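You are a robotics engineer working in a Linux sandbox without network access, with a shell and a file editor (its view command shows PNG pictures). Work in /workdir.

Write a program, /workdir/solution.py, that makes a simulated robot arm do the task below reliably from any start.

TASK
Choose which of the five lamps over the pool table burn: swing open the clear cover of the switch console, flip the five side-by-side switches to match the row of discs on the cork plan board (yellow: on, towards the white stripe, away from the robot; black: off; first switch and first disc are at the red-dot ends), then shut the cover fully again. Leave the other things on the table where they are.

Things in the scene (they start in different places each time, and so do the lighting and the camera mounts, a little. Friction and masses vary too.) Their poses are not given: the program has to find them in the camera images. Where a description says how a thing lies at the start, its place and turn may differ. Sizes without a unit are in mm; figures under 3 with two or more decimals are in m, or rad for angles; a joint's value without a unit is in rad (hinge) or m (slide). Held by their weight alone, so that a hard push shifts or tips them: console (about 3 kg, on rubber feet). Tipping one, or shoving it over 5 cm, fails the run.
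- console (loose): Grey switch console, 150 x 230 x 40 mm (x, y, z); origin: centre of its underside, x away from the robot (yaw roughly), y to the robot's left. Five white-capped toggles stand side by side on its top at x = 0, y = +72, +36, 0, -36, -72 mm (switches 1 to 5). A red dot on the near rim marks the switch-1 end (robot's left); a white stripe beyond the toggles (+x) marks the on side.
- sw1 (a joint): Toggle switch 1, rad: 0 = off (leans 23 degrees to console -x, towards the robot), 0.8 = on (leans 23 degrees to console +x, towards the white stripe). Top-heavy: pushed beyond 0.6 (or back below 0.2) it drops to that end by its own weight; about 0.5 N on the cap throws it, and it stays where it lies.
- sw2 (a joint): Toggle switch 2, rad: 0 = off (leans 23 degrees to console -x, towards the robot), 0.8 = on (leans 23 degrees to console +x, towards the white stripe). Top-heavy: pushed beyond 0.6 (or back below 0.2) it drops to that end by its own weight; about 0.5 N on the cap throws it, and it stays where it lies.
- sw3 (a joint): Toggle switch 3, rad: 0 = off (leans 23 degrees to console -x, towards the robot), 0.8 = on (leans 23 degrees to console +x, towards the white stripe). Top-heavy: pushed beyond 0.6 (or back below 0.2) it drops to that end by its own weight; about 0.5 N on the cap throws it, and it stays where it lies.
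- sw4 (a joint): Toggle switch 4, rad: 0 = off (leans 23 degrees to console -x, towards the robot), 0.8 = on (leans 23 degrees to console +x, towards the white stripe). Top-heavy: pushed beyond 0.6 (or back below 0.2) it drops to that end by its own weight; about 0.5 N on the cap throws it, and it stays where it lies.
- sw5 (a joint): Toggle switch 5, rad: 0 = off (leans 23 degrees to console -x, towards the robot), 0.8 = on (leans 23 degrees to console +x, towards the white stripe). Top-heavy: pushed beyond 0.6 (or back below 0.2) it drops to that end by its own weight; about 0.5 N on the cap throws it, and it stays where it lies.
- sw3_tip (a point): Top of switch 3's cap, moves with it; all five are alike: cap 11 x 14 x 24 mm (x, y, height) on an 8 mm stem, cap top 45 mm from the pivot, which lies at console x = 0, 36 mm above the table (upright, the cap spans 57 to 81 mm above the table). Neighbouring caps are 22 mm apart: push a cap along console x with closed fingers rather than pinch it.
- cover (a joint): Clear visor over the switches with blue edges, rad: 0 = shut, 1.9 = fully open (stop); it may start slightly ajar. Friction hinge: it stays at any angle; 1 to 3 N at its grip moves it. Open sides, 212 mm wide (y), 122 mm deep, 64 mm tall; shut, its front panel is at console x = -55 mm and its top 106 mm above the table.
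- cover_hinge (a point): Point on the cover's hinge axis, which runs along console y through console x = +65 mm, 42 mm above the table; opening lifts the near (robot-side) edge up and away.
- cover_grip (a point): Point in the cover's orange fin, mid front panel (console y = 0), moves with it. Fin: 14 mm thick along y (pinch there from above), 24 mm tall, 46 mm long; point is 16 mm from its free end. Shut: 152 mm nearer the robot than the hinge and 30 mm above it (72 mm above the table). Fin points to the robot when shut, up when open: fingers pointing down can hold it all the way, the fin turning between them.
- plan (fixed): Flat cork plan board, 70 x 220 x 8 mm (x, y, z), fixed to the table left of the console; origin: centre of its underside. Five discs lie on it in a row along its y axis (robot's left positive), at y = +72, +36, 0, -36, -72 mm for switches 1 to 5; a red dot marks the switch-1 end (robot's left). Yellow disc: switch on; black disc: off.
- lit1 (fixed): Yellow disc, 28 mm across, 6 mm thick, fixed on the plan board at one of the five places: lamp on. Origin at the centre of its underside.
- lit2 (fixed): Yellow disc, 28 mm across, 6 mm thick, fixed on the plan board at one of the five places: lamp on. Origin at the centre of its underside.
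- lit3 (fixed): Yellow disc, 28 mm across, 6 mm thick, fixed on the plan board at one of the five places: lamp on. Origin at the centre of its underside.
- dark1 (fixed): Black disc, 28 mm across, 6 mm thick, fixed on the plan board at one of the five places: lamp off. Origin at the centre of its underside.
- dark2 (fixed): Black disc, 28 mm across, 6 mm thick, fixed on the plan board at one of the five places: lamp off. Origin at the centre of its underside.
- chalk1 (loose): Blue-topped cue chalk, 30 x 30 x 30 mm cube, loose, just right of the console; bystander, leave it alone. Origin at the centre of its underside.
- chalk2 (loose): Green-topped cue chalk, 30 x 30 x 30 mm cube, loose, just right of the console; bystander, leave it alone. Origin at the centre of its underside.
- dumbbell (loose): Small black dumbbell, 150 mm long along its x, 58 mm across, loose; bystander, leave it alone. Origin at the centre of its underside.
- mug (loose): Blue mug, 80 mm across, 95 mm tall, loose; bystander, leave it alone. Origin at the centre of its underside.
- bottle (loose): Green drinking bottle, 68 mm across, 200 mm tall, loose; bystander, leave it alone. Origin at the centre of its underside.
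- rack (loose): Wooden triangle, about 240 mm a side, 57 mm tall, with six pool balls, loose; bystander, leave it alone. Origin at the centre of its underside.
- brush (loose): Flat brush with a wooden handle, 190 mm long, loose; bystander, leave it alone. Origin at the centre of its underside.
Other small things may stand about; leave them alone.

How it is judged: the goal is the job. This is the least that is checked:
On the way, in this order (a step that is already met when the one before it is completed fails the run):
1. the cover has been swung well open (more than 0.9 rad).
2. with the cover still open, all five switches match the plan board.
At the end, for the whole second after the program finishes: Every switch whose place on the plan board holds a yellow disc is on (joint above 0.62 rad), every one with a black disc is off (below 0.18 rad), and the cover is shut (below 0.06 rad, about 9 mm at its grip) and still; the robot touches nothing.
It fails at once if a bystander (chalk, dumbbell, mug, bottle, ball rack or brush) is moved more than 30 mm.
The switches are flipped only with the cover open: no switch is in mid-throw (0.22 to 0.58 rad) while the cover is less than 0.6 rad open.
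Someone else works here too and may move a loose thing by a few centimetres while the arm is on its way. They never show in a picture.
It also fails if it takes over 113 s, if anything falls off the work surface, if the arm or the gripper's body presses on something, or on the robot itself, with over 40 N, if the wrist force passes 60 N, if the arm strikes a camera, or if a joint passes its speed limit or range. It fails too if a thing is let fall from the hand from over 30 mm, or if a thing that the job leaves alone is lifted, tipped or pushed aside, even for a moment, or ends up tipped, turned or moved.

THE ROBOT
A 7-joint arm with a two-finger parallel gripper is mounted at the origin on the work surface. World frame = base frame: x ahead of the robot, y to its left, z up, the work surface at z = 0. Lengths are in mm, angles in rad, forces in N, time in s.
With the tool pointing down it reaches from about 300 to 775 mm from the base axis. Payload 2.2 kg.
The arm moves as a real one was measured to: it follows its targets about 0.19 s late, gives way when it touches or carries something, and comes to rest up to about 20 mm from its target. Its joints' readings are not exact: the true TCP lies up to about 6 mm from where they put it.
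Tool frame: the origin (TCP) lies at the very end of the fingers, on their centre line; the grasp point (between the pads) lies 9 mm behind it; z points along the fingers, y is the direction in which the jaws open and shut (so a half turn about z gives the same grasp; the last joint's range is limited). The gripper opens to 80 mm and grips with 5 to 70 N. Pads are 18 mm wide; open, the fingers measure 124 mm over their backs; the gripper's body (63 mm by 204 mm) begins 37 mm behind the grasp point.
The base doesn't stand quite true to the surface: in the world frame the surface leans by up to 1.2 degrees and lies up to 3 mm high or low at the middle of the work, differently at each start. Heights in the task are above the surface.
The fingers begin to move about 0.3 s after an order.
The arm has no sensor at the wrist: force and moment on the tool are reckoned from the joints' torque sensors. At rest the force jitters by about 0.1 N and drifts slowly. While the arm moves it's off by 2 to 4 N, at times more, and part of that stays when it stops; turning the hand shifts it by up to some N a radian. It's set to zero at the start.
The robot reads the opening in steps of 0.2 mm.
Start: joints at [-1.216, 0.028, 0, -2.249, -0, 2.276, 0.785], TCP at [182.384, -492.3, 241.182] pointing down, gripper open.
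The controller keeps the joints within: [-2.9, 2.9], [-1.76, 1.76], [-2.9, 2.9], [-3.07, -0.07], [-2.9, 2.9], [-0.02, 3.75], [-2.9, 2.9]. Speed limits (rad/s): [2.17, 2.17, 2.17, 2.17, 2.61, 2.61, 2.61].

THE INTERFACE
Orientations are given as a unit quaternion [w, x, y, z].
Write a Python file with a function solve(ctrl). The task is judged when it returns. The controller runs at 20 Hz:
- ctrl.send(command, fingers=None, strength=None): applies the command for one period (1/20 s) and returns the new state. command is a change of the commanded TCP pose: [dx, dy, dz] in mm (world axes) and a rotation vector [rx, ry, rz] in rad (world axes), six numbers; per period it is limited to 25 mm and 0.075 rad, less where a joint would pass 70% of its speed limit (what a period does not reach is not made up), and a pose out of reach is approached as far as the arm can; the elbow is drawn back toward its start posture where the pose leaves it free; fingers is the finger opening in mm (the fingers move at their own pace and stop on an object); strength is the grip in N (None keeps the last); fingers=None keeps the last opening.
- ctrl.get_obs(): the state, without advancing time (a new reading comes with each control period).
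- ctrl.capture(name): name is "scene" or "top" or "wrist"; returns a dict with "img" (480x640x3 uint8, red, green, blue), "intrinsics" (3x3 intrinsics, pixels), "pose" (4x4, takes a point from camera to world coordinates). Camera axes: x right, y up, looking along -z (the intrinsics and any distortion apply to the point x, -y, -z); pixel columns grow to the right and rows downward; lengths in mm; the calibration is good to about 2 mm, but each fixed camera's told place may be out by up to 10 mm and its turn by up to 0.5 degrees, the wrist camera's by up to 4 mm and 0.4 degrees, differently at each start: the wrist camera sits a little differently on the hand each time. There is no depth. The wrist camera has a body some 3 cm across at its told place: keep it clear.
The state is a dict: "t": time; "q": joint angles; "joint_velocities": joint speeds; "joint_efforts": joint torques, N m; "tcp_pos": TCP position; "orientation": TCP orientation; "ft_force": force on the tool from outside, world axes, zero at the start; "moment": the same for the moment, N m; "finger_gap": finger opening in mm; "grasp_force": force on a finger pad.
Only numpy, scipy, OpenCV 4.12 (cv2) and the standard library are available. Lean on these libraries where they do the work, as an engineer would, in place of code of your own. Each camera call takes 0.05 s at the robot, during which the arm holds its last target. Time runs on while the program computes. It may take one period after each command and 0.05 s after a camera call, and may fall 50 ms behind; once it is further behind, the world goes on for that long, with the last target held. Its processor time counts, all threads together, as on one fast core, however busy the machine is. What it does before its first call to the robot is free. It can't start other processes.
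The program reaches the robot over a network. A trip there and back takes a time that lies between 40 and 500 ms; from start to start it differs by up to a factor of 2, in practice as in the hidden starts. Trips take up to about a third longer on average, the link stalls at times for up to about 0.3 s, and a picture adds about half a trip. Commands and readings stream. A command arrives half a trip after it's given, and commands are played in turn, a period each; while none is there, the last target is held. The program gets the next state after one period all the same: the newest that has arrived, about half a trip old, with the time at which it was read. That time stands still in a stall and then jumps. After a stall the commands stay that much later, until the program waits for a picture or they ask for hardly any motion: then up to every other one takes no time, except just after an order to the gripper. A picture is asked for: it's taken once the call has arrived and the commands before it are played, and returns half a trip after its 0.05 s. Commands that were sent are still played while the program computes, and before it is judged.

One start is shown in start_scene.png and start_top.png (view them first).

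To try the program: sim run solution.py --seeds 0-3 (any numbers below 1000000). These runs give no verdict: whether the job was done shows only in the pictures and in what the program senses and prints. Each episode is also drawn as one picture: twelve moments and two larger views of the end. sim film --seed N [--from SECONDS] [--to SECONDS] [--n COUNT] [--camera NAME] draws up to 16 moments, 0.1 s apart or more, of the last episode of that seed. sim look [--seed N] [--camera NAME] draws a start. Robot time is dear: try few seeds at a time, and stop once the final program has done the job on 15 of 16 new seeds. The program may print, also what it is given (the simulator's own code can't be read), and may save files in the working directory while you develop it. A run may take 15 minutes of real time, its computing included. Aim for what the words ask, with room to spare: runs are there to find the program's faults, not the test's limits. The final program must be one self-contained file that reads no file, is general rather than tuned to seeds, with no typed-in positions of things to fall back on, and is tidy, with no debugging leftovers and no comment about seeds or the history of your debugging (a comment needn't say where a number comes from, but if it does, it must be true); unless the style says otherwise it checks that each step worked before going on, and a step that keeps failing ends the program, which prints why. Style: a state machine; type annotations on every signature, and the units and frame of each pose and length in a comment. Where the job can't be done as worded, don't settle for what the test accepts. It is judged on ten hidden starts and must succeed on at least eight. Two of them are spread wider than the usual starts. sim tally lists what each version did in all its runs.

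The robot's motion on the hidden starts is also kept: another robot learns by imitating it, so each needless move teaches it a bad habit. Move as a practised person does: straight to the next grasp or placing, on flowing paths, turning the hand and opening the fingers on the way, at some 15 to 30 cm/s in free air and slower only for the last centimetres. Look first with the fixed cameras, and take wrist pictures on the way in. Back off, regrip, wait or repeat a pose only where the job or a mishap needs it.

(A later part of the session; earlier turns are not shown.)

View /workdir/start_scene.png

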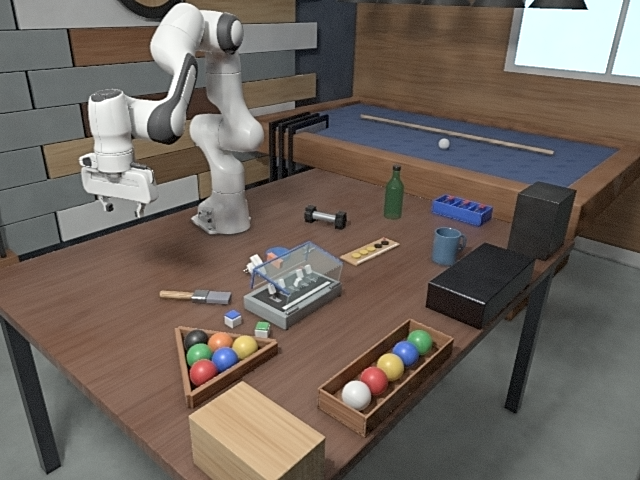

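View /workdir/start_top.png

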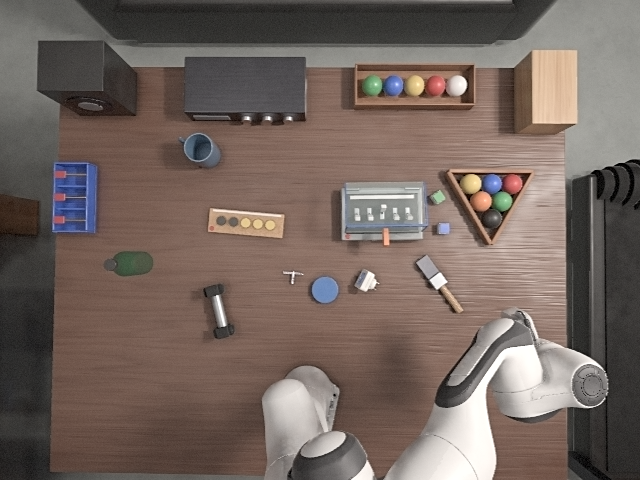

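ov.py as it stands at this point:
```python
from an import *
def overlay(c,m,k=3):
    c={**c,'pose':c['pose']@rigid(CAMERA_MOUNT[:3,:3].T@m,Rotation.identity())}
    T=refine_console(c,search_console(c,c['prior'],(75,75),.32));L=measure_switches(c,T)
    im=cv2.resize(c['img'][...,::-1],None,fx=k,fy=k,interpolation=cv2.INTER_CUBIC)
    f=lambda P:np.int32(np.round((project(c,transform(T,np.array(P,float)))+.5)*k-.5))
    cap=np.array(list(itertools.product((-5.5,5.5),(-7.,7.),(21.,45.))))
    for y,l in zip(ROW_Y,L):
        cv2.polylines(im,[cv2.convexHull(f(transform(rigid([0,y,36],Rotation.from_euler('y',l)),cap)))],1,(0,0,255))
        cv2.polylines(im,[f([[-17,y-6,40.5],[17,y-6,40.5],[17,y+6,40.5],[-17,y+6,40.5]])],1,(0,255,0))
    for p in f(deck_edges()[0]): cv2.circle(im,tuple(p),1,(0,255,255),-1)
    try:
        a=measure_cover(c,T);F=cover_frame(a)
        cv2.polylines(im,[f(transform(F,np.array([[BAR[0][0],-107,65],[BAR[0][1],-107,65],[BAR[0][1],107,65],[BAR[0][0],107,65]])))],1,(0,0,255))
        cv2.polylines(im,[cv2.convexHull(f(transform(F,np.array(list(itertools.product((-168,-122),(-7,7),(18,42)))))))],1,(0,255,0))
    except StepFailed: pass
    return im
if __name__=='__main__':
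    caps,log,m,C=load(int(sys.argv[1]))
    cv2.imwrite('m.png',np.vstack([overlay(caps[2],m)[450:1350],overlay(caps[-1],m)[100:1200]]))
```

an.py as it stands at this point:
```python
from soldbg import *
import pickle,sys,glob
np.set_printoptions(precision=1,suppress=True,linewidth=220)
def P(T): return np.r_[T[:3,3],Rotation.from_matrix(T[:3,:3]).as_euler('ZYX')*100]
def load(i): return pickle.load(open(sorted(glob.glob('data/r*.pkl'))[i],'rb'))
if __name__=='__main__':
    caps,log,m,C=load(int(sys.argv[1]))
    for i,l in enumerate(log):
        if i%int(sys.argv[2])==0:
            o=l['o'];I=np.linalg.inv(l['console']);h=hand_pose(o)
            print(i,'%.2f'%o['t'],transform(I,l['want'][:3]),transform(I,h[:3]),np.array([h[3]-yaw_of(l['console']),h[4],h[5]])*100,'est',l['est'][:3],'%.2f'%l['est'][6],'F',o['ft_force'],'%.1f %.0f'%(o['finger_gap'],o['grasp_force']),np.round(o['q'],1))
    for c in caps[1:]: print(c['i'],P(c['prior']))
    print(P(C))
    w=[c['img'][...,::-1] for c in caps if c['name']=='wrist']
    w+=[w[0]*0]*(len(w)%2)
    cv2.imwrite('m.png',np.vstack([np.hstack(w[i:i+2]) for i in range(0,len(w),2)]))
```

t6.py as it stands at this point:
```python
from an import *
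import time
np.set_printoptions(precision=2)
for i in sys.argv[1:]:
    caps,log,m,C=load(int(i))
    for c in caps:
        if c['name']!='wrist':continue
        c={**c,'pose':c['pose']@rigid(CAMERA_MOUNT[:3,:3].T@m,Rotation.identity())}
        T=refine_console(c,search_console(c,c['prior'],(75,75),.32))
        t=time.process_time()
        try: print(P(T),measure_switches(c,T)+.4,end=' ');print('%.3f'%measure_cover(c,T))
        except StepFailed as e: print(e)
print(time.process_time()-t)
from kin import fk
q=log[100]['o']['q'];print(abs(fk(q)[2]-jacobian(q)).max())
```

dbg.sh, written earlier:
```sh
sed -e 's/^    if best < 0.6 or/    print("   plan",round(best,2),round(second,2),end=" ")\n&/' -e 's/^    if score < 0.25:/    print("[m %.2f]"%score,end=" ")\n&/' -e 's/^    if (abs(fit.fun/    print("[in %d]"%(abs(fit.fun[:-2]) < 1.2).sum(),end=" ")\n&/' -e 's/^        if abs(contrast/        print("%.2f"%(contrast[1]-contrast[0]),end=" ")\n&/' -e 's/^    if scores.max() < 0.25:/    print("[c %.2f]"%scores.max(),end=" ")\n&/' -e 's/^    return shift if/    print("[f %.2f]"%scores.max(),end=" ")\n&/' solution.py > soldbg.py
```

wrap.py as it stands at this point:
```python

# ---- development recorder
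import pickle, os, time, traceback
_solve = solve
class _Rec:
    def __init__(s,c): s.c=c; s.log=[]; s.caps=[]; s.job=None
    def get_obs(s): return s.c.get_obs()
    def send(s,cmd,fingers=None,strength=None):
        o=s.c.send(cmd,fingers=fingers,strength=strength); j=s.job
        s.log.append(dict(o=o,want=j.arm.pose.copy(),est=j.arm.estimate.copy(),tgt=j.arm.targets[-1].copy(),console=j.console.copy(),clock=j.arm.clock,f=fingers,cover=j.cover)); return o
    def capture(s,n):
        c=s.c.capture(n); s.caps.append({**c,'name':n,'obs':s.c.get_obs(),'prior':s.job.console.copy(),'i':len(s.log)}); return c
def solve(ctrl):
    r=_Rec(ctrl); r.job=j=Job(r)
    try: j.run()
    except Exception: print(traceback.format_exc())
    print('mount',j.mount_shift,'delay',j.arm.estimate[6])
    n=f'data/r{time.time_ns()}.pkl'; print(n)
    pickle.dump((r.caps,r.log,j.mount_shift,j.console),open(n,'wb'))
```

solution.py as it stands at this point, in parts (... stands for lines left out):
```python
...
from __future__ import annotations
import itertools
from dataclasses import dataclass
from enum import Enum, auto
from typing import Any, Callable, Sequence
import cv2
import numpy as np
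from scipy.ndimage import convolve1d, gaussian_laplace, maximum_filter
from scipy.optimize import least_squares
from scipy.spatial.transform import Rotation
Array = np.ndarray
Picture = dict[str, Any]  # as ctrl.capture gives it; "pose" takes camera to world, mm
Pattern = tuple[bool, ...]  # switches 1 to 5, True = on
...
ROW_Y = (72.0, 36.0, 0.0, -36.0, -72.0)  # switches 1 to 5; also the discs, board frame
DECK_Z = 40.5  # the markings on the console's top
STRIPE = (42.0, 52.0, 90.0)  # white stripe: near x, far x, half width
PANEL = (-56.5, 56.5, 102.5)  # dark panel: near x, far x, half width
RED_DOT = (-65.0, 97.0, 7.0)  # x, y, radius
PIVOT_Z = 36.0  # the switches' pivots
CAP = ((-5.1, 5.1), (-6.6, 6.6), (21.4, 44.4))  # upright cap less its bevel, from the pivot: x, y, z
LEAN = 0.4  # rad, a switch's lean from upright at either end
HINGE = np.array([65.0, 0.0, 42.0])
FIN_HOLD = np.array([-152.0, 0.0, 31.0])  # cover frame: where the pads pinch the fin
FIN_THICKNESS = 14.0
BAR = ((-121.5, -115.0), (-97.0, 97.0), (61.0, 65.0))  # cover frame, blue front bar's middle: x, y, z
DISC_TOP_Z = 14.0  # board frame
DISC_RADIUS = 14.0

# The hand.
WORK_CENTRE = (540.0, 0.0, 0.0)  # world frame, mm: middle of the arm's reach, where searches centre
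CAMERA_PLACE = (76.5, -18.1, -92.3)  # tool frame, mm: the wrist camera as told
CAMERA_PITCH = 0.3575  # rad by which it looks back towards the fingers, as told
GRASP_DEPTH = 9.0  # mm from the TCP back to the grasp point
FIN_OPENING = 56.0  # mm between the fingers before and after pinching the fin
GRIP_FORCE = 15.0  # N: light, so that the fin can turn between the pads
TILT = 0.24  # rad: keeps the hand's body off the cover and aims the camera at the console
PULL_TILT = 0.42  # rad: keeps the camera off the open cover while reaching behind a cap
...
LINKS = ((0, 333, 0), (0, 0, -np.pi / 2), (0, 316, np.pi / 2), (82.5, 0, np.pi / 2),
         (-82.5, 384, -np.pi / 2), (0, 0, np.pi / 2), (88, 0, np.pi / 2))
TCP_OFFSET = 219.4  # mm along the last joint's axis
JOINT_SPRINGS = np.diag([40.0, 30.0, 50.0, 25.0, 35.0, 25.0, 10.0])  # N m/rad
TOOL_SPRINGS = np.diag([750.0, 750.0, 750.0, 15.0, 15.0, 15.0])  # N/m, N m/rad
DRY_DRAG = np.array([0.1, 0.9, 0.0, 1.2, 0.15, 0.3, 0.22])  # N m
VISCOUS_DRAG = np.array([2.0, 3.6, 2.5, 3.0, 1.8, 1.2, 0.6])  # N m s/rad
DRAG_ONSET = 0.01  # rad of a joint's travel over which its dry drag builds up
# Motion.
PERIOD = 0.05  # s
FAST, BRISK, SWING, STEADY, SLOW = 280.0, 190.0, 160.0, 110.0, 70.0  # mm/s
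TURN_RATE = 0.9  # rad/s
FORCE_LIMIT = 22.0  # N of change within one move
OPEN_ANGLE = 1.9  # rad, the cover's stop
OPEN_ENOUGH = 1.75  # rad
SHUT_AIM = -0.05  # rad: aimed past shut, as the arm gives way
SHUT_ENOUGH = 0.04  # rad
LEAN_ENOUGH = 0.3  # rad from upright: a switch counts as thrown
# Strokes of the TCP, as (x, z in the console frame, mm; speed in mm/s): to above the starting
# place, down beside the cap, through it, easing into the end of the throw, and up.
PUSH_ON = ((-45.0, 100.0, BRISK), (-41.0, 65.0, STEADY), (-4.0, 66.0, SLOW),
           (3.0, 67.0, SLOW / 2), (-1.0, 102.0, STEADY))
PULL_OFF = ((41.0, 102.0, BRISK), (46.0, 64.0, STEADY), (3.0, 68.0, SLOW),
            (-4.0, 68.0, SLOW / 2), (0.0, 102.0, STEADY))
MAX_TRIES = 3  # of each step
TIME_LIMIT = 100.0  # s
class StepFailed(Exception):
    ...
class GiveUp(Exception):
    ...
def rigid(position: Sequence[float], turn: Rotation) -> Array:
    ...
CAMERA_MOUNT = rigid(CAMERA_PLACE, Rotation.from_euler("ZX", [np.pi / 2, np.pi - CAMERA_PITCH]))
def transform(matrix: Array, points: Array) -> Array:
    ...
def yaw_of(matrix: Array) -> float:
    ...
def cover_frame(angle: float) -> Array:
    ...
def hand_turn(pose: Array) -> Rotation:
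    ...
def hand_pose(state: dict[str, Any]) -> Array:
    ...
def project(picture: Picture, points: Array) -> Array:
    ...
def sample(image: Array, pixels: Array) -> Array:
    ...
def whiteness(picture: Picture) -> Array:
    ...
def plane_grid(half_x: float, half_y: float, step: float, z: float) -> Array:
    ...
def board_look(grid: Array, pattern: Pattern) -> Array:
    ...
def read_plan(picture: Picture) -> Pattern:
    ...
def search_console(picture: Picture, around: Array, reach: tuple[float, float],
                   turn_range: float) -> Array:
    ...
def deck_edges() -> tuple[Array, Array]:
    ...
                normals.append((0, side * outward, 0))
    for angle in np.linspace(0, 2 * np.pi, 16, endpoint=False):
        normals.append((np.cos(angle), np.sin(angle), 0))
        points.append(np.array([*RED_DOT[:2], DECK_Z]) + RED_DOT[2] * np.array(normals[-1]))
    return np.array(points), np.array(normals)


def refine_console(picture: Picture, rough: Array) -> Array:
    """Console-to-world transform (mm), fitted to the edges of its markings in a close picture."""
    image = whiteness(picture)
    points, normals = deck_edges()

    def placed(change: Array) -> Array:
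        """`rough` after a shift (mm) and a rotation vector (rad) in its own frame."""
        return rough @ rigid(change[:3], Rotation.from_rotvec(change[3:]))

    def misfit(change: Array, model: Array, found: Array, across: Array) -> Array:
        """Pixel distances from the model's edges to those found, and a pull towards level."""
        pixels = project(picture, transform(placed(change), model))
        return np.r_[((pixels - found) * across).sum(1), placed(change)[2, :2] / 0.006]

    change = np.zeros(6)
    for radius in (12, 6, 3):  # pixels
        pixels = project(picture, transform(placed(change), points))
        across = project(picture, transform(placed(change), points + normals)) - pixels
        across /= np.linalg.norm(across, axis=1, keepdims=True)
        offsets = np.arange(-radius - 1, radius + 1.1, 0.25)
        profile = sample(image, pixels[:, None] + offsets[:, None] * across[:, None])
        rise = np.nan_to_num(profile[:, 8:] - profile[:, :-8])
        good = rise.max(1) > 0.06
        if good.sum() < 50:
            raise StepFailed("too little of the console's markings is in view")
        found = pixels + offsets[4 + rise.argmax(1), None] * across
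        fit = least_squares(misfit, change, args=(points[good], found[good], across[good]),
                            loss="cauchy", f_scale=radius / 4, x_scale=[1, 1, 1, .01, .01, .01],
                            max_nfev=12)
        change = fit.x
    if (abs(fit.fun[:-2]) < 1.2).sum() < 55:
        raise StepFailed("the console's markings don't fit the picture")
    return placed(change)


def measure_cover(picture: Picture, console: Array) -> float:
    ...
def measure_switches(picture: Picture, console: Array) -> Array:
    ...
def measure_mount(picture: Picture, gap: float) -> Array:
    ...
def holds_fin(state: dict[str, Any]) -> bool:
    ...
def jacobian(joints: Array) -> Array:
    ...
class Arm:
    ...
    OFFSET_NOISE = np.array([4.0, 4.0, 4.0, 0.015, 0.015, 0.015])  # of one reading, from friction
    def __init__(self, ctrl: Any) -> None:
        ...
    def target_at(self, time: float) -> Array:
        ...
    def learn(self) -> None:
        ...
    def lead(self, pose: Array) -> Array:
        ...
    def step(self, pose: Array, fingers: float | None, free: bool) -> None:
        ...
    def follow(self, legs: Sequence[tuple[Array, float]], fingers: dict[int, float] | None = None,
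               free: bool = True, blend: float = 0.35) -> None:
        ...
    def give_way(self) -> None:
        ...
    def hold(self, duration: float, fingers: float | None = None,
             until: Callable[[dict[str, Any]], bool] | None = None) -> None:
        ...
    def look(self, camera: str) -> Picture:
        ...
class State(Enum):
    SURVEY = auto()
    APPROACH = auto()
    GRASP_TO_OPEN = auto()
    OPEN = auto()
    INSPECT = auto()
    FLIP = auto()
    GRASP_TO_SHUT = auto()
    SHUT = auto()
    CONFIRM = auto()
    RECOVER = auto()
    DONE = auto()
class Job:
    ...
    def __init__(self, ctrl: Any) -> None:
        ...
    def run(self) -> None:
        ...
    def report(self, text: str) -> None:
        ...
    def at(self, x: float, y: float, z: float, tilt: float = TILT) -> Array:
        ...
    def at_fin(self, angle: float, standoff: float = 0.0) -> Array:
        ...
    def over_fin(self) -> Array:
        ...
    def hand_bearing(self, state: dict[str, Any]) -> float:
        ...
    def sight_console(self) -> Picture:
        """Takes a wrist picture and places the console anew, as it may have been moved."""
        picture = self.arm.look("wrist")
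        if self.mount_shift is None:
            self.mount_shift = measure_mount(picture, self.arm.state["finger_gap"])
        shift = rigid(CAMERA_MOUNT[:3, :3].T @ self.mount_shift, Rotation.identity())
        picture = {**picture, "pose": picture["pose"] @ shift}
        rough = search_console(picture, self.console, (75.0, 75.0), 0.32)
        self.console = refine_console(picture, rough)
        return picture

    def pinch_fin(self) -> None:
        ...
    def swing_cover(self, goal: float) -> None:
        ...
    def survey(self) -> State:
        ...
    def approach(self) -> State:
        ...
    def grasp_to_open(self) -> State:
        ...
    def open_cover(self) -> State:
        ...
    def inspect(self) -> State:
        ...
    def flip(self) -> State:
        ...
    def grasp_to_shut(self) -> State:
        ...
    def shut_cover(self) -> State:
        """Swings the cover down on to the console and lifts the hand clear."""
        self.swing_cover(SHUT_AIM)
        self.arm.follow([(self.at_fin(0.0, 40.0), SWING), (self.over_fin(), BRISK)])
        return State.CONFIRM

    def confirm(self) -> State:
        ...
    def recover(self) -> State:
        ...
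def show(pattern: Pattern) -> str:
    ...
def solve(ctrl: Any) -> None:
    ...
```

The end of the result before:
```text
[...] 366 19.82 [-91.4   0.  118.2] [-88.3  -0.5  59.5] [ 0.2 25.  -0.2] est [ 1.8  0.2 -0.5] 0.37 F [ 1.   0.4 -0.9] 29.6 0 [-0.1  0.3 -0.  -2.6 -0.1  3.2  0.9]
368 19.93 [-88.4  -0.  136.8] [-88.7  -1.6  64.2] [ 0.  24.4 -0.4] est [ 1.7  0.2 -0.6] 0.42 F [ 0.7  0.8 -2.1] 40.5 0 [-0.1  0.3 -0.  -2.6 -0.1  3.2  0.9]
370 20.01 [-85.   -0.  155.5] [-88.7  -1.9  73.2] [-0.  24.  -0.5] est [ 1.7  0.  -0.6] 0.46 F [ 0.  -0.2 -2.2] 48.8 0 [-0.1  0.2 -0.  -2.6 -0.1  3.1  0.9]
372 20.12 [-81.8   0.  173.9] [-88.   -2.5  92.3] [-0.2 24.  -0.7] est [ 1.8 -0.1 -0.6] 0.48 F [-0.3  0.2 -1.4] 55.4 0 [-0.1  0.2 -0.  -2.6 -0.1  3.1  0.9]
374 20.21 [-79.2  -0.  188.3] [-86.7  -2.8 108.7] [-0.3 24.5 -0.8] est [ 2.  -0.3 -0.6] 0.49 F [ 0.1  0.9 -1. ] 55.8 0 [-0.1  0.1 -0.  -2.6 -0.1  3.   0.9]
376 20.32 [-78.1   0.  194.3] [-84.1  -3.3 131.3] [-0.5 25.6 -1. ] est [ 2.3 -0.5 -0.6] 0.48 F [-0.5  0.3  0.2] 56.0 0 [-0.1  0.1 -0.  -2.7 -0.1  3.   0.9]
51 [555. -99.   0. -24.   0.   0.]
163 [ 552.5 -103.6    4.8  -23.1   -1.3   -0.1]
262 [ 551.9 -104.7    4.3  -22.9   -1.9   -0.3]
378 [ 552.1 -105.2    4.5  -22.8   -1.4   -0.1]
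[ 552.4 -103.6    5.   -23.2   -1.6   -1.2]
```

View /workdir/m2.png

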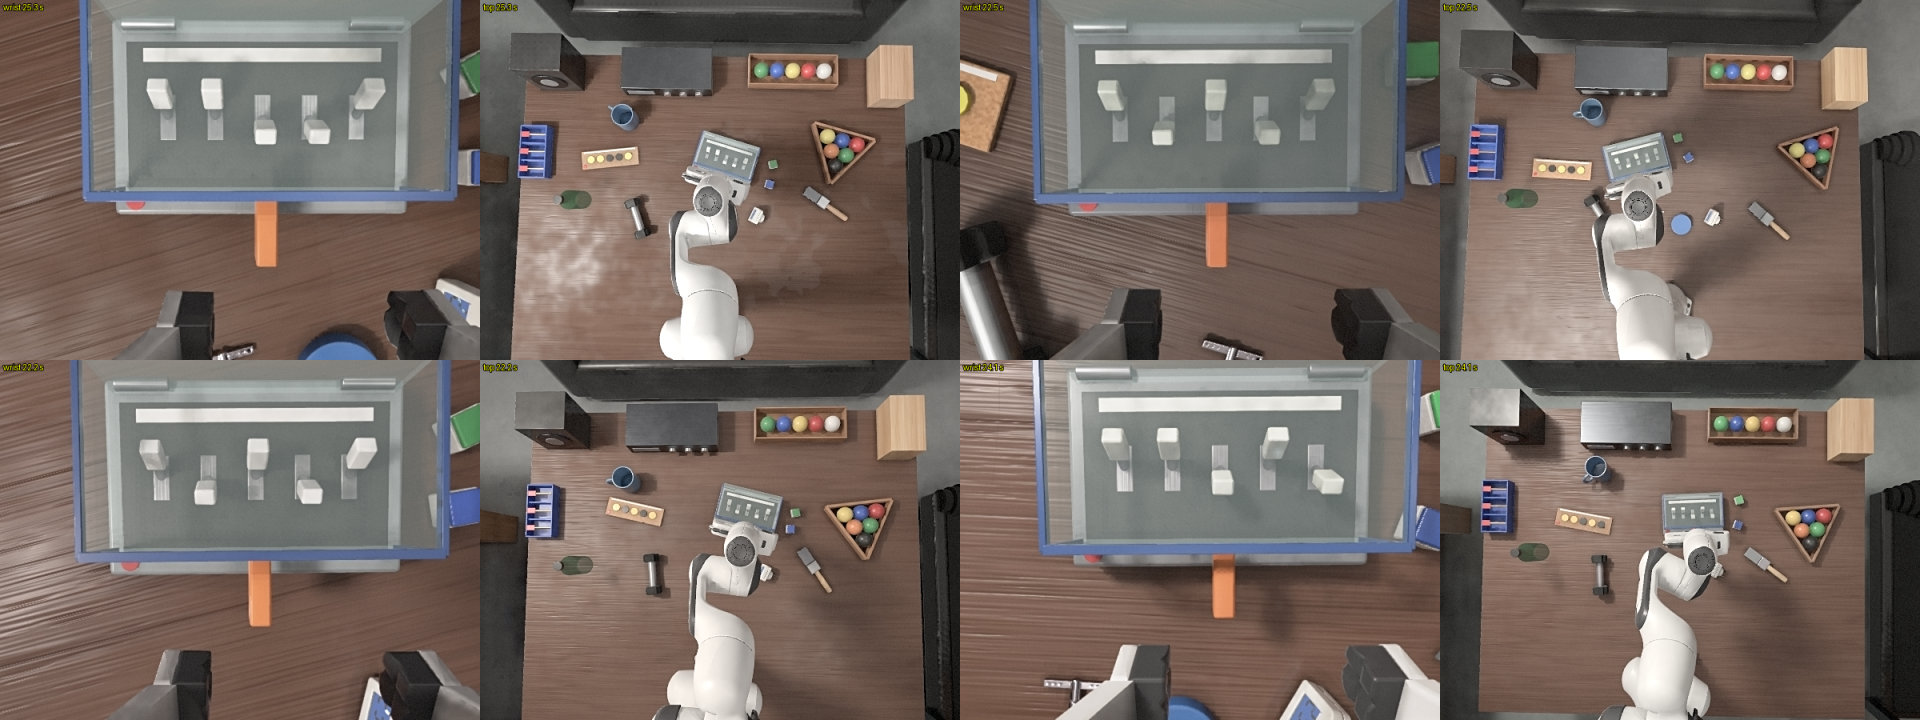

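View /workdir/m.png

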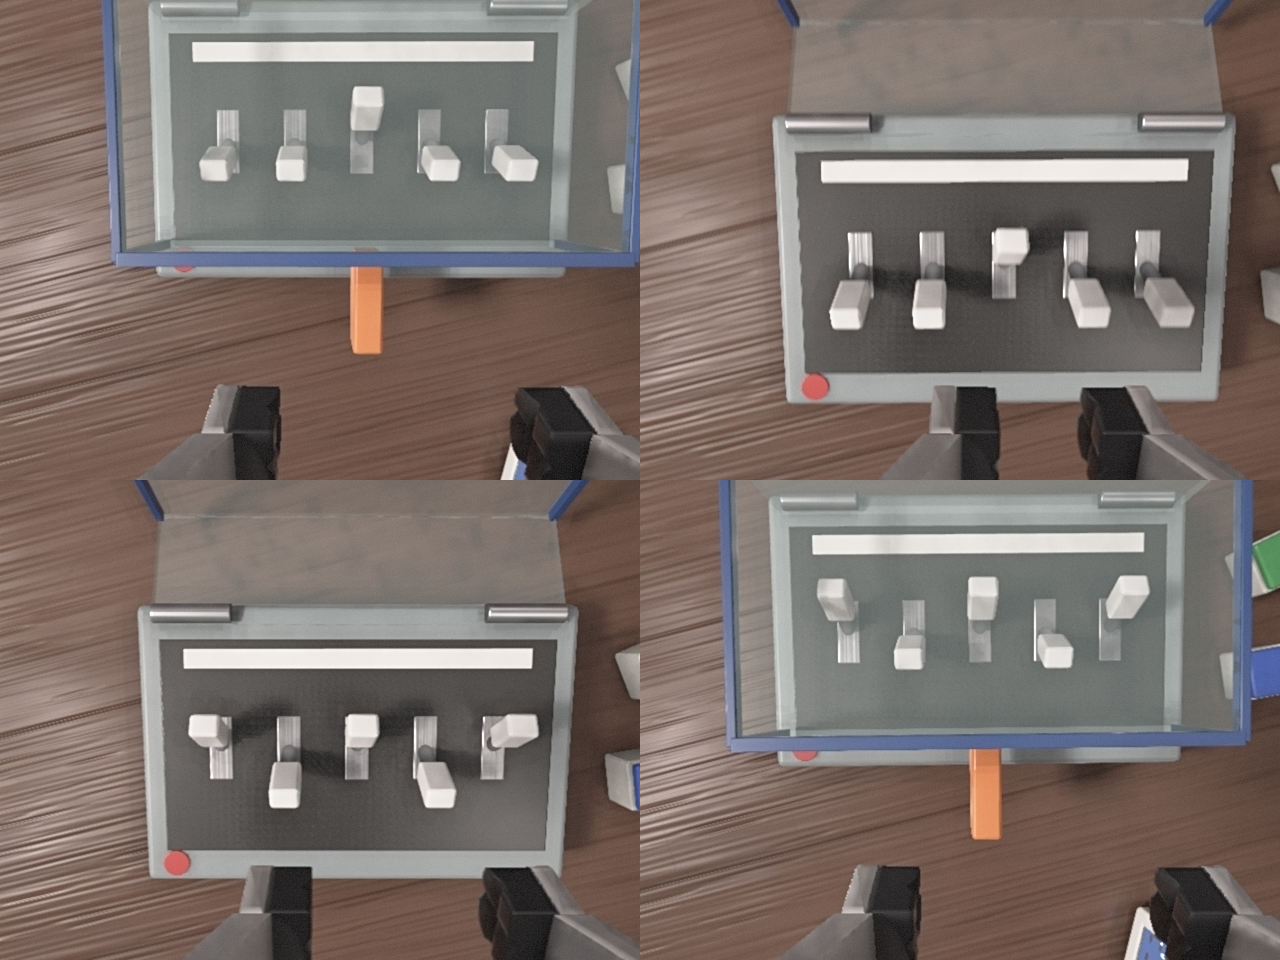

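```bash
cd /workdir; python3 - <<'E'
from ov import *
caps,log,m,C=load(-3)
c3,_,m3,_=load(-2)
cv2.imwrite('m.png',np.vstack([overlay(caps[1],m)[600:1100],overlay(caps[-1],m)[600:1100],overlay(c3[-1],m3)[600:1100]]))
for i in (-4,-3,-2,-1):
    caps,log,m,C=load(i)
    k=[j for j,l in enumerate(log) if l['f']==56][-1]
    print()
    for l in log[k-2:k+16:2]: print(transform(np.linalg.inv(l['console']),l['o']['tcp_pos']),l['o']['ft_force'],l['o']['finger_gap'])
E
```

View /workdir/m.png

```text
[m 0.63] [in 132] 0.18/0.03 0.28/0.12 0.30/0.15 0.29/0.04 0.30/0.05 [c 0.42] [m 0.60] [in 126] 0.17/0.03 0.25/0.07 0.29/0.17 0.20/-0.01 0.30/0.05 [c 0.40] [m 0.59] [in 138] 0.18/0.05 0.25/0.12 0.30/0.11 0.27/0.07 0.29/0.06 [c 0.48] 
[-81.1   3.6  80.8] [-0.1  5.3  3.7] 13.844999999999999
[-84.    3.8  72. ] [0.8 6.5 2.5] 13.844999999999999
[-85.7   3.9  65.7] [0.5 5.6 2. ] 13.844999999999999
[-86.7   3.9  61.7] [1.6 5.4 2.3] 13.844999999999999
[-87.2   4.   59.5] [1.8 5.8 2.2] 13.844999999999999
[-87.3   4.   59. ] [1.1 6.  2. ] 13.844999999999999
[-87.3   4.   59. ] [1.1 6.  1.9] 13.844999999999999
[-87.7   2.9  58.7] [0.4 4.1 1.5] 20.874
[-87.8   1.1  59.2] [0.1 4.1 0.2] 29.607000000000003

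[-81.7   2.9  81.8] [-0.7  4.   2. ] 13.844999999999999
[-81.7   2.9  81.8] [-0.7  4.   2. ] 13.844999999999999
[-86.7   3.3  66. ] [0.  4.1 1.3] 13.844999999999999
[-87.9   3.5  61.5] [1.8 3.1 2.1] 13.844999999999999
[-88.4   3.5  59.5] [2.9 3.  1.5] 13.844999999999999
[-88.4   3.5  59.3] [2.9 2.8 1.4] 13.844999999999999
[-88.4   3.5  59.3] [2.7 2.8 1.3] 13.844999999999999
[-88.5   3.3  59.3] [1.2 1.2 0.2] 15.549
[-88.4   0.3  59.2] [ 1.6  0.2 -0.4] 25.56

[-82.8   3.1  75.2] [-0.2  0.2  1. ] 13.844999999999999
[-85.6   3.2  65.7] [ 0.3 -0.8  0.4] 13.844999999999999
[-86.6   3.3  61.7] [ 1.2 -0.7  0.6] 13.844999999999999
[-87.    3.3  59.7] [ 1.9 -0.5  0.8] 13.844999999999999
[-87.    3.3  59.5] [-0.4  0.   0.9] 13.844999999999999
[-87.    3.3  59.5] [-1.2  0.4  1.4] 13.844999999999999
[-87.4   2.4  59.2] [-0.5 -0.8 -1. ] 20.022000000000002
[-88.1   0.5  59.4] [-0.5 -0.8 -0.9] 28.755
[-89.3  -0.8  63.6] [-0.3  0.1 -2.7] 39.618

[-82.2   2.6  79.5] [-4.7  1.6  1.1] 13.844999999999999
[-84.5   2.8  72.5] [-4.1  1.7  1.4] 13.844999999999999
[-85.9   2.9  67.8] [-2.9  1.6  0.4] 13.844999999999999
[-85.9   2.9  67.8] [-2.9  1.6  0.4] 13.844999999999999
[-87.9   3.   60.3] [-1.1  2.5  0.4] 13.844999999999999
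[-87.8   3.1  60.3] [-1.9  2.5  0.3] 13.844999999999999
[-87.8   3.1  60.3] [-4.1  0.4 -1.1] 14.697
[-88.    1.3  59.2] [-3.8 -0.4 -2. ] 22.365
[-88.2  -0.3  58.3] [-3.1  0.7 -1.5] 33.015
```

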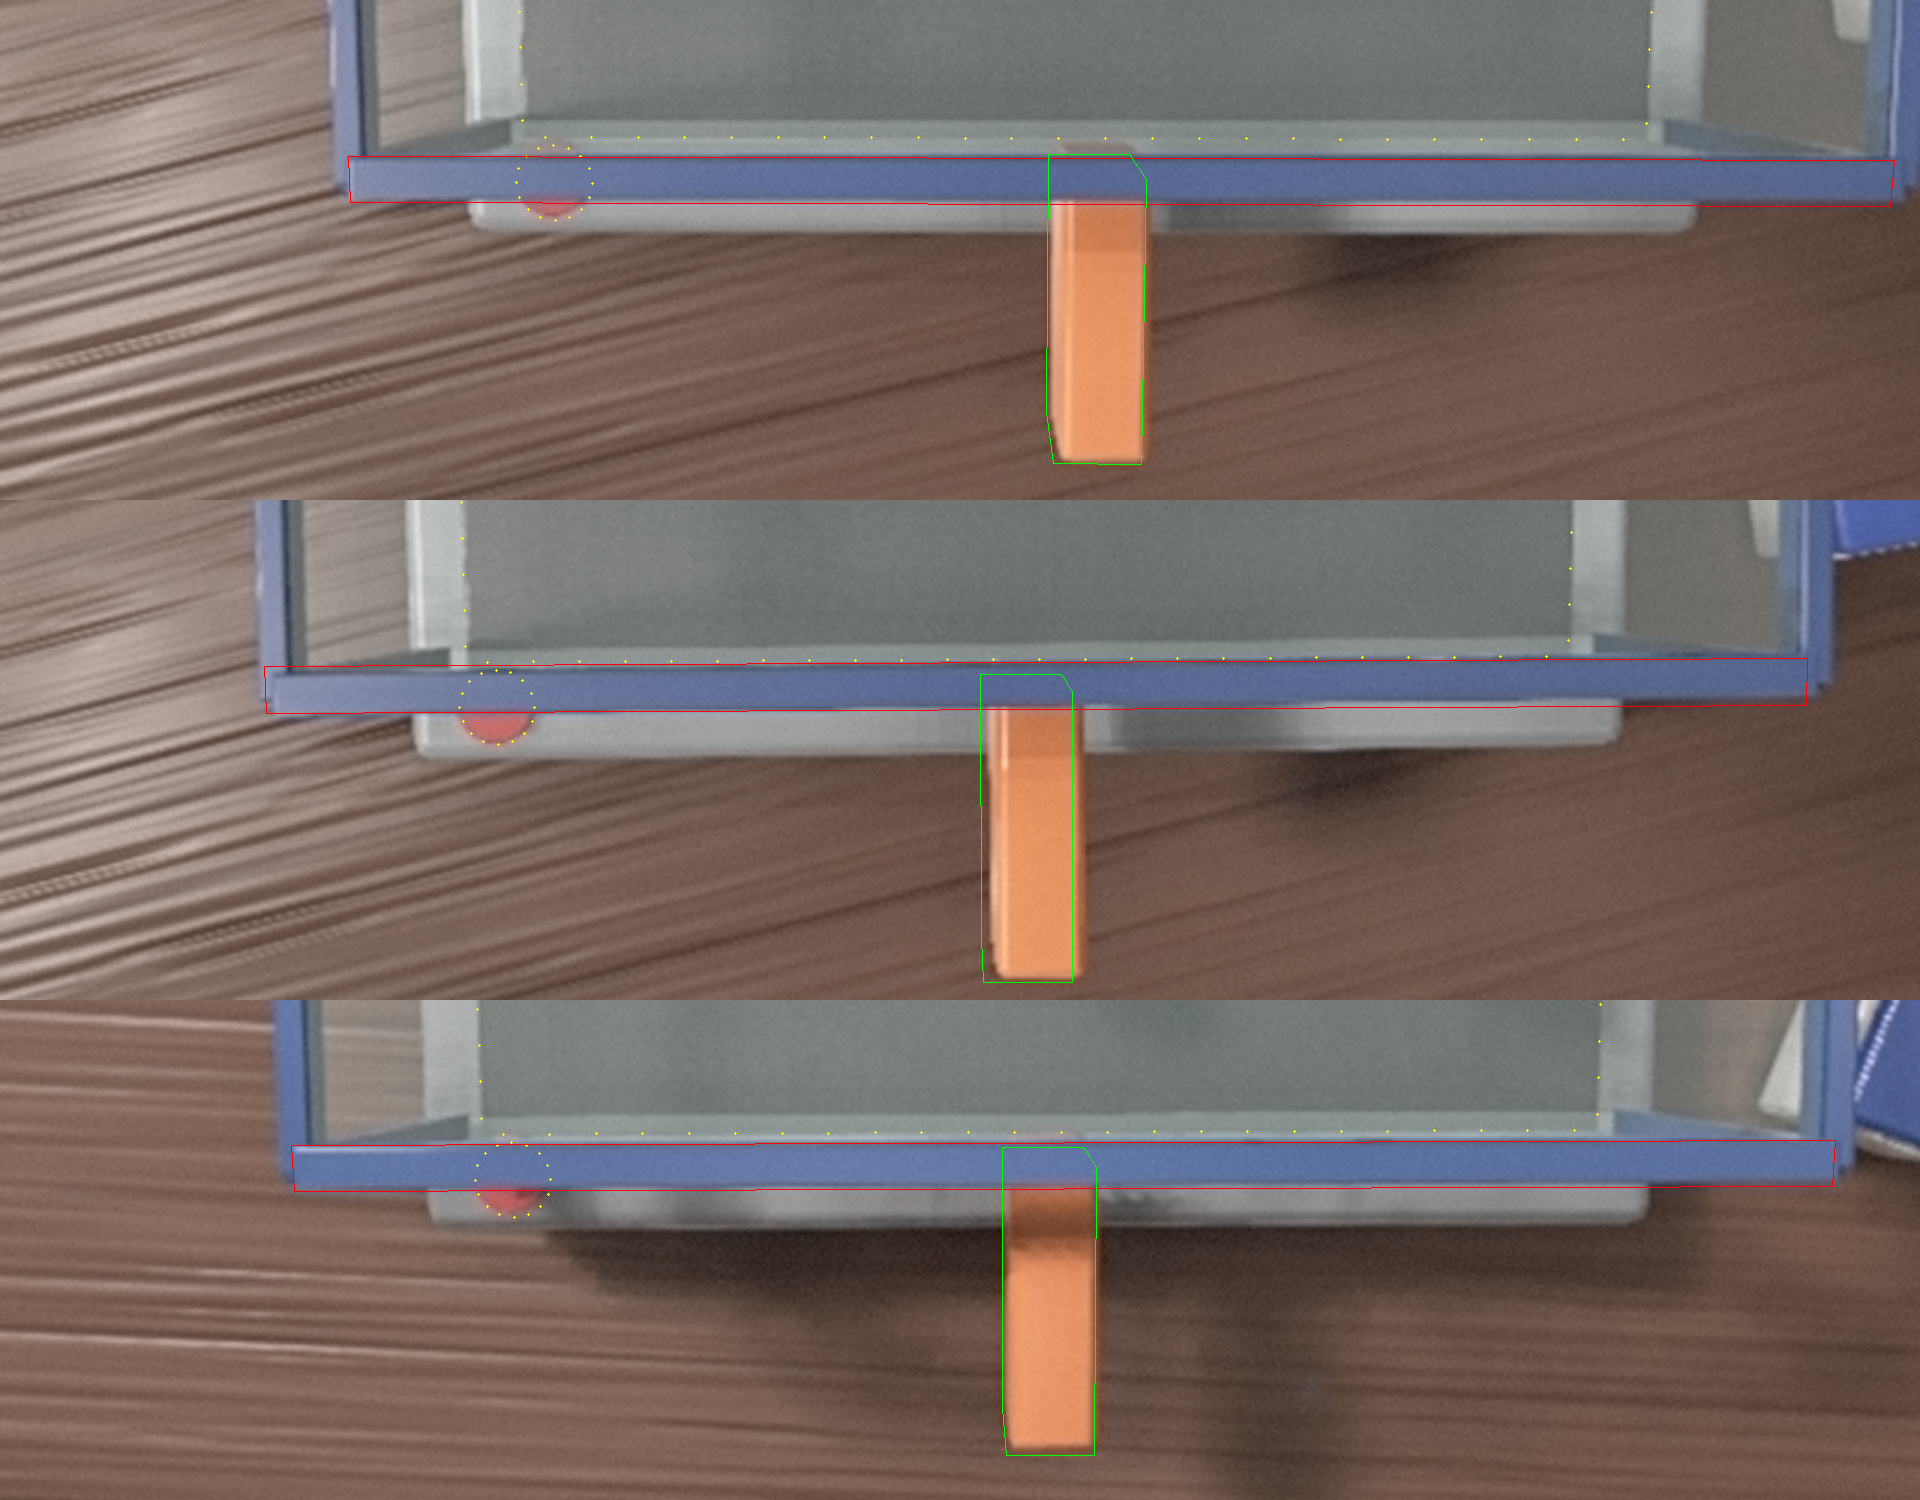

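```bash
cd /workdir; python3 - <<'E'
s=open('solution.py').read()
def rep(a,b):
    global s
    assert a in s,a
    s=s.replace(a,b)
rep("((-121.5, -115.0), (-97.0, 97.0), (61.0, 65.0))","((-123.0, -117.0), (-97.0, 97.0), (61.0, 66.0))")
rep("SHUT_AIM = -0.05","SHUT_AIM = -0.1")
rep("def refine_console(picture: Picture, rough: Array) -> Array:","def refine_console(picture: Picture, rough: Array, uncovered: bool) -> Array:")
rep('''    points, normals = deck_edges()
''','''    points, normals = deck_edges()
    if not uncovered:  # the foot of the cover would be taken for the panel's near edge
        keep = points[:, 0] != PANEL[0]
        points, normals = points[keep], normals[keep]
''')
rep("and a pull towards level.","and a pull to the lean so far.")
rep("placed(change)[2, :2] / 0.006]","change[3:5] / (0.006 if uncovered else 0.003)]")
rep("self.console = refine_console(picture, rough)","self.console = refine_console(picture, rough, self.cover >= OPEN_ENOUGH)")
rep('''        self.swing_cover(SHUT_AIM)
''','''        self.swing_cover(SHUT_AIM)
        self.cover = 0.0
''')
open('solution.py','w').write(s)
E
sh dbg.sh; cat > t6.py <<'E'
from an import *
np.set_printoptions(precision=2)
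for i in sys.argv[1:]:
    caps,log,m,C=load(int(i));T=None
    for c in caps:
        if c['name']!='wrist':continue
        c={**c,'pose':c['pose']@rigid(CAMERA_MOUNT[:3,:3].T@m,Rotation.identity())}
        op=log[c['i']-1]['cover']>1.7 and c is not caps[-1] and c['i']!=caps[-1]['i']
        T=refine_console(c,search_console(c,c['prior'] if T is None else T,(75,75),.32),op)
        try: print(P(T),measure_switches(c,T)+.4 if op else '%.3f'%measure_cover(c,T))
        except StepFailed as e: print(e)
    print()
E
python3 t6.py -4 -3 -2 -1
sed 's/^    except Exception: print(traceback.format_exc())/&\n    j.arm.follow([(j.at(-20,-40,125),100)],fingers={0:0.}); j.arm.hold(.6); j.arm.follow([(j.at(-20,-40,94),10)],free=False); j.arm.hold(.6); j.arm.follow([(j.at(-20,-40,140),100)])/' wrap.py > wrap2.py; cat solution.py wrap2.py > dev.py; sim run dev.py --seeds 4-6
python3 - <<'E'
from an import *
for i in (-3,-2,-1):
    caps,log,m,C=load(i);print(P(caps[1]['prior']),P(C))
    k=[j for j,l in enumerate(log) if l['f']==56][-1]
    for l in log[k:k+16:2]+log[-80:-10:5]: print(transform(np.linalg.inv(l['console']),l['want'][:3]),transform(np.linalg.inv(l['console']),l['o']['tcp_pos']),l['o']['ft_force'],l['o']['finger_gap'])
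E
```

```text
[m 0.49] [in 124] [c 0.29] [533.95 116.23   4.17  28.52  -0.01  -2.18] 0.256
[m 0.51] [in 125] [c 0.03] the cover's blue edge was not found
[m 0.52] [in 144] 0.19/0.04 0.27/0.15 0.30/0.12 0.26/0.04 0.26/0.05 [534.41 114.55   4.32  28.97   0.28  -0.44] [0.8  0.   0.82 0.   0.8 ]
[m 0.53] [in 126] [c 0.40] [533.59 116.12   4.27  28.65   0.25  -2.33] 0.016

[m 0.63] [in 121] [c 0.46] [ 552.52 -103.6     4.88  -22.98   -1.36   -0.02] 0.012
[m 0.56] [in 102] [c 0.05] the cover's blue edge was not found
[m 0.55] [in 143] 0.22/0.03 0.30/0.16 0.30/0.12 0.29/0.06 0.29/0.04 [ 552.17 -105.17    4.49  -22.84   -1.52   -0.33] [ 0.82 -0.02  0.82  0.02  0.8 ]
[m 0.60] [in 126] [c 0.45] [ 552.33 -103.53    5.16  -23.04   -1.55   -0.45] 0.040

[m 0.51] [in 129] [c 0.36] [535.41 -75.56   5.03   6.74  -3.01  -0.92] 0.328
[m 0.41] [in 128] [c 0.06] the cover's blue edge was not found
[m 0.49] [in 152] 0.18/0.05 0.28/0.11 0.30/0.16 0.29/0.05 0.30/0.05 [535.91 -77.13   4.73   6.94  -3.28  -0.73] [0.82 0.8  0.   0.8  0.  ]
[m 0.59] [in 129] [c 0.52] [535.34 -75.89   5.     6.89  -3.27  -0.85] 0.020

[m 0.57] [in 122] [c 0.54] [535.33 -45.79   8.79 -27.02  -0.14  -0.  ] 0.100
[m 0.54] [in 118] [c 0.06] the cover's blue edge was not found
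[m 0.61] [in 142] 0.25/0.03 0.30/0.10 0.29/0.16 0.28/0.06 0.27/0.05 [535.61 -48.07   8.31 -26.78  -1.26   0.56] [ 0.82  0.82  0.02 -0.02  0.78]
[m 0.60] [in 125] [c 0.47] [535.82 -45.57   8.27 -27.13  -1.22  -0.58] 0.032

seed 4: ran (30.02 s, 0.23 s of it while the program computed)
  peaks (forces smoothed over 0.04 s; joint_speed as a share of its limit): {'wrist_N': 17.37, 'joint_speed': 0.55}
  printed:
      0.3 s  plan off on on off on
      3.6 s  cover found 0.11 rad open
      9.3 s  cover opened to 1.90 rad
      9.8 s  switch angles -0.02 0.00 0.80 0.00 0.00
     15.0 s  switch angles -0.02 0.82 0.80 0.00 0.82
     21.5 s  cover seen at 0.004 rad
     21.5 s  done: the switches match the plan and the cover is shut
    mount [-1.4  0.  -3.4] delay 0.4435305067548415
    data/r1799224262736475175.pkl
seed 5: ran (32.67 s, 0.17 s of it while the program computed)
  peaks (forces smoothed over 0.04 s; joint_speed as a share of its limit): {'wrist_N': 18.63, 'joint_speed': 0.5}
  printed:
      0.5 s  plan on on off on off
      3.9 s  cover found 0.23 rad open
      9.1 s  cover opened to 1.90 rad
      9.5 s  switch angles -0.02 0.00 0.78 0.00 0.00
     17.8 s  switch angles 0.80 0.80 0.02 0.78 0.00
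     24.2 s  cover seen at 0.004 rad
     24.2 s  done: the switches match the plan and the cover is shut
    mount [-3.2 -1.  -2.4] delay 0.43477279738567776
    data/r1799224265032658467.pkl
seed 6: ran (32.12 s, 0.23 s of it while the program computed)
  peaks (forces smoothed over 0.04 s; joint_speed as a share of its limit): {'wrist_N': 19.06, 'joint_speed': 0.48}
  printed:
      0.3 s  plan on off on on off
      3.4 s  cover found 0.24 rad open
      8.7 s  cover opened to 1.90 rad
      9.2 s  switch angles 0.00 0.00 0.82 0.02 0.02
     14.4 s  switch angles 0.80 0.00 0.82 0.82 0.02
     19.8 s  SHUT failed: the hand met a force of 27 N
     22.7 s  cover found 0.02 rad open
     22.7 s  done: the switches match the plan and the cover is shut
    mount [-1.2 -1.   2.8] delay 0.45740853840693707
    data/r1799224264246888335.pkl
seed 4 drawn, picture: /workdir/pics/film_12_4.png
seed 5 drawn, picture: /workdir/pics/film_12_5.png
seed 6 drawn, picture: /workdir/pics/film_12_6.png
3 run
[600. -54.   0. -24.   0.   0.] [610.2 -56.4   7.3 -23.3  -0.5  -3.2]
[-87.2   0.   48.9] [-85.1   4.   68.2] [2.9 2.5 2.8] 14.058
[-87.2   0.   48.9] [-86.8   4.1  60.6] [-6.4  3.5 21.5] 14.058
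[-87.2   0.   48.9] [-86.7   4.1  60.6] [ 0.2  3.4 10.1] 14.058
[-87.3   0.   49.9] [-86.7   4.1  60.6] [0.3 3.6 9.7] 14.058
[-88.1   0.   56. ] [-86.7   4.1  60.6] [0.3 3.6 9.4] 14.058
[-89.8  -0.   68.9] [-86.7   4.1  60.6] [0.3 3.6 9.4] 14.058
[-91.9   0.   84.7] [-86.7   4.1  60.6] [3.3 2.1 3.6] 14.484
[-92.8   0.  101.1] [-89.6   0.   56. ] [ 3.8  1.1 -0.5] 27.264
[-20.  -40.  117.3] [-21.4 -41.  118.9] [ 2.1 -0.2  0.1] 0.426
[-20.  -40.  114.8] [-22.2 -41.  116.3] [2.9 0.5 1.1] 0.426
[-20.  -40.  112.3] [-22.4 -41.  113.8] [2.2 0.4 0.5] 0.426
[-20.  -40.  109.8] [-22.5 -41.  111.3] [2.6 0.3 0.4] 0.426
[-20.  -40.  107.3] [-22.6 -41.  109.4] [ 1.9 -0.3  0.6] 0.426
[-20.  -40.  104.8] [-22.7 -41.  106.4] [3.5 0.4 0.5] 0.426
[-20.  -40.  102.3] [-22.6 -41.  104.6] [2.3 1.2 3.6] 0.426
[-20.  -40.   99.8] [-22.6 -41.  104.5] [2.  1.4 4.3] 0.426
[-20.  -40.   97.3] [-22.5 -41.  104.4] [0.6 1.5 5.3] 0.426
[-20.  -40.   94.8] [-22.5 -41.  104.2] [-0.7  1.8  7. ] 0.426
[-20. -40.  94.] [-22.5 -41.  104.1] [-2.   2.2  8.7] 0.426
[-20. -40.  94.] [-22.5 -41.  104.1] [-2.4  2.5  9.8] 0.426
[-20. -40.  94.] [-22.5 -41.  104.1] [-2.4  2.4 10. ] 0.426
[-20.  -40.   94.6] [-22.4 -41.  104.1] [-2.4  2.5 10. ] 0.426
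[531. -93.   0.  -8.   0.   0.] [514.7 -94.    7.1  -5.6  -0.1  -1.1]
[-81.6   1.8 222.4] [-80.7   1.4 141. ] [-4.9  0.2 -0.4] 56.019
[-71.4   1.6 236. ] [-81.3   1.3 155.5] [-3.6 -0.3 -1. ] 56.019
[-57.6   1.2 248.7] [-82.    1.3 165.1] [-1.8  0.  -0.3] 56.019
[-43.4   0.9 261.3] [-85.    1.3 189.7] [-3.4 -1.5  0.7] 56.019
[-29.2   0.6 274. ] [-86.8   1.5 203.2] [-3.  -0.1 -2.1] 56.019
[-15.3   0.3 286.4] [-86.7   1.7 213.1] [-4.3  0.7 -0.3] 56.019
[ -4.6   0.1 295.9] [-76.8   1.8 234.4] [-5.9  0.7 -0.5] 56.019
[ -0.4   0.  299.6] [-67.9   1.7 245.3] [-4.6 -1.4  0.5] 56.019
[-20.  -40.  117.3] [-22.7 -38.1 123. ] [-3.  -0.1  0.9] 0.426
[-20.  -40.  114.8] [-22.7 -38.1 120.5] [-2.8  0.2  1. ] 0.426
[-20.  -40.  112.3] [-22.9 -38.  117.7] [-3.7 -1.   0.9] 0.426
[-20.  -40.  109.8] [-23.1 -38.  115.3] [-2.9 -0.9  1.8] 0.426
[-20.  -40.  107.3] [-23.3 -38.  112.7] [-2.8 -0.   1.1] 0.426
[-20.  -40.  104.8] [-23.4 -38.  110.2] [-4.3 -0.2  0.6] 0.426
[-20.  -40.  102.3] [-23.7 -37.9 107.7] [-3.8 -0.7  0.6] 0.426
[-20.  -40.   99.8] [-23.8 -37.9 105.2] [-3.5  0.5  2.3] 0.426
[-20.  -40.   97.3] [-23.7 -37.9 105. ] [-4.4  0.4  3. ] 0.426
[-20.  -40.   94.8] [-23.6 -37.9 104.8] [-5.8  0.1  4.8] 0.426
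[-20. -40.  94.] [-23.5 -38.  104.7] [-7.5  0.3  6.7] 0.426
[-20. -40.  94.] [-23.5 -38.  104.6] [-8.2  0.1  7.6] 0.426
[-20. -40.  94.] [-23.5 -38.  104.6] [-8.1  0.3  7.6] 0.426
[-20.  -40.   94.6] [-23.5 -38.  104.6] [-8.   0.2  7.7] 0.426
[522.  45.   0. -12.   0.   0.] [526.1  45.7   6.1 -11.4  -1.4   0.1]
[-87.2  -0.   48.9] [-87.    2.6  66.7] [ 0.8 -0.5  2.7] 13.844999999999999
[-87.2  -0.   48.9] [-88.9   2.8  59.2] [-8.9 -2.1 19.3] 13.844999999999999
[-87.2  -0.   48.9] [-88.7   2.8  59.1] [-6.6 -0.2 11.3] 13.844999999999999
[-87.3  -0.   49.9] [-88.7   2.9  59.1] [-7.8 -1.6 12.8] 13.844999999999999
[-88.1  -0.   56. ] [-88.7   2.9  59.1] [-8.6 -1.8 14.6] 13.844999999999999
[-89.8  -0.   68.9] [-88.6   2.9  59.1] [-8.5 -1.8 14.5] 13.844999999999999
[-91.9  -0.   84.7] [-88.8   2.5  58.2] [-1.1 -0.9 -0.1] 16.614
[-92.8   0.  101.1] [-90.2   0.8  55.2] [-1.6 -1.8 -1.5] 29.607000000000003
[-20.  -40.  117.3] [-20.5 -40.  119. ] [ 0.3 -1.7 -0.2] 0.426
[-20.  -40.  114.8] [-20.7 -40.1 116. ] [-1.4 -2.1  0.1] 0.426
[-20.  -40.  112.3] [-20.9 -40.1 113.4] [-1.4 -2.1  0.3] 0.426
[-20.  -40.  109.8] [-21.1 -40.1 111.1] [-1.2 -2.6 -0.4] 0.426
[-20.  -40.  107.3] [-21.2 -40.2 108.5] [-1.6 -1.8 -0.8] 0.426
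[-20.  -40.  104.8] [-21.4 -40.2 106. ] [-1.  -1.9  0. ] 0.426
[-20.  -40.  102.3] [-21.3 -40.2 104.6] [-3.  -1.6  3.4] 0.426
[-20.  -40.   99.8] [-21.3 -40.2 104.4] [-3.8 -1.9  4.6] 0.426
[-20.  -40.   97.3] [-21.2 -40.2 104.3] [-5.5 -1.9  6.4] 0.426
[-20.  -40.   94.8] [-21.2 -40.2 104.2] [-7.2 -2.   8.7] 0.426
[-20. -40.  94.] [-21.1 -40.2 104.1] [-9.  -2.  10.9] 0.426
[-20. -40.  94.] [-21.1 -40.2 104.1] [-9.4 -2.2 11.6] 0.426
[-20. -40.  94.] [-21.1 -40.2 104.1] [-9.4 -2.2 11.7] 0.426
[-20.  -40.   94.6] [-21.1 -40.2 104.1] [-9.4 -2.1 11.6] 0.426
```

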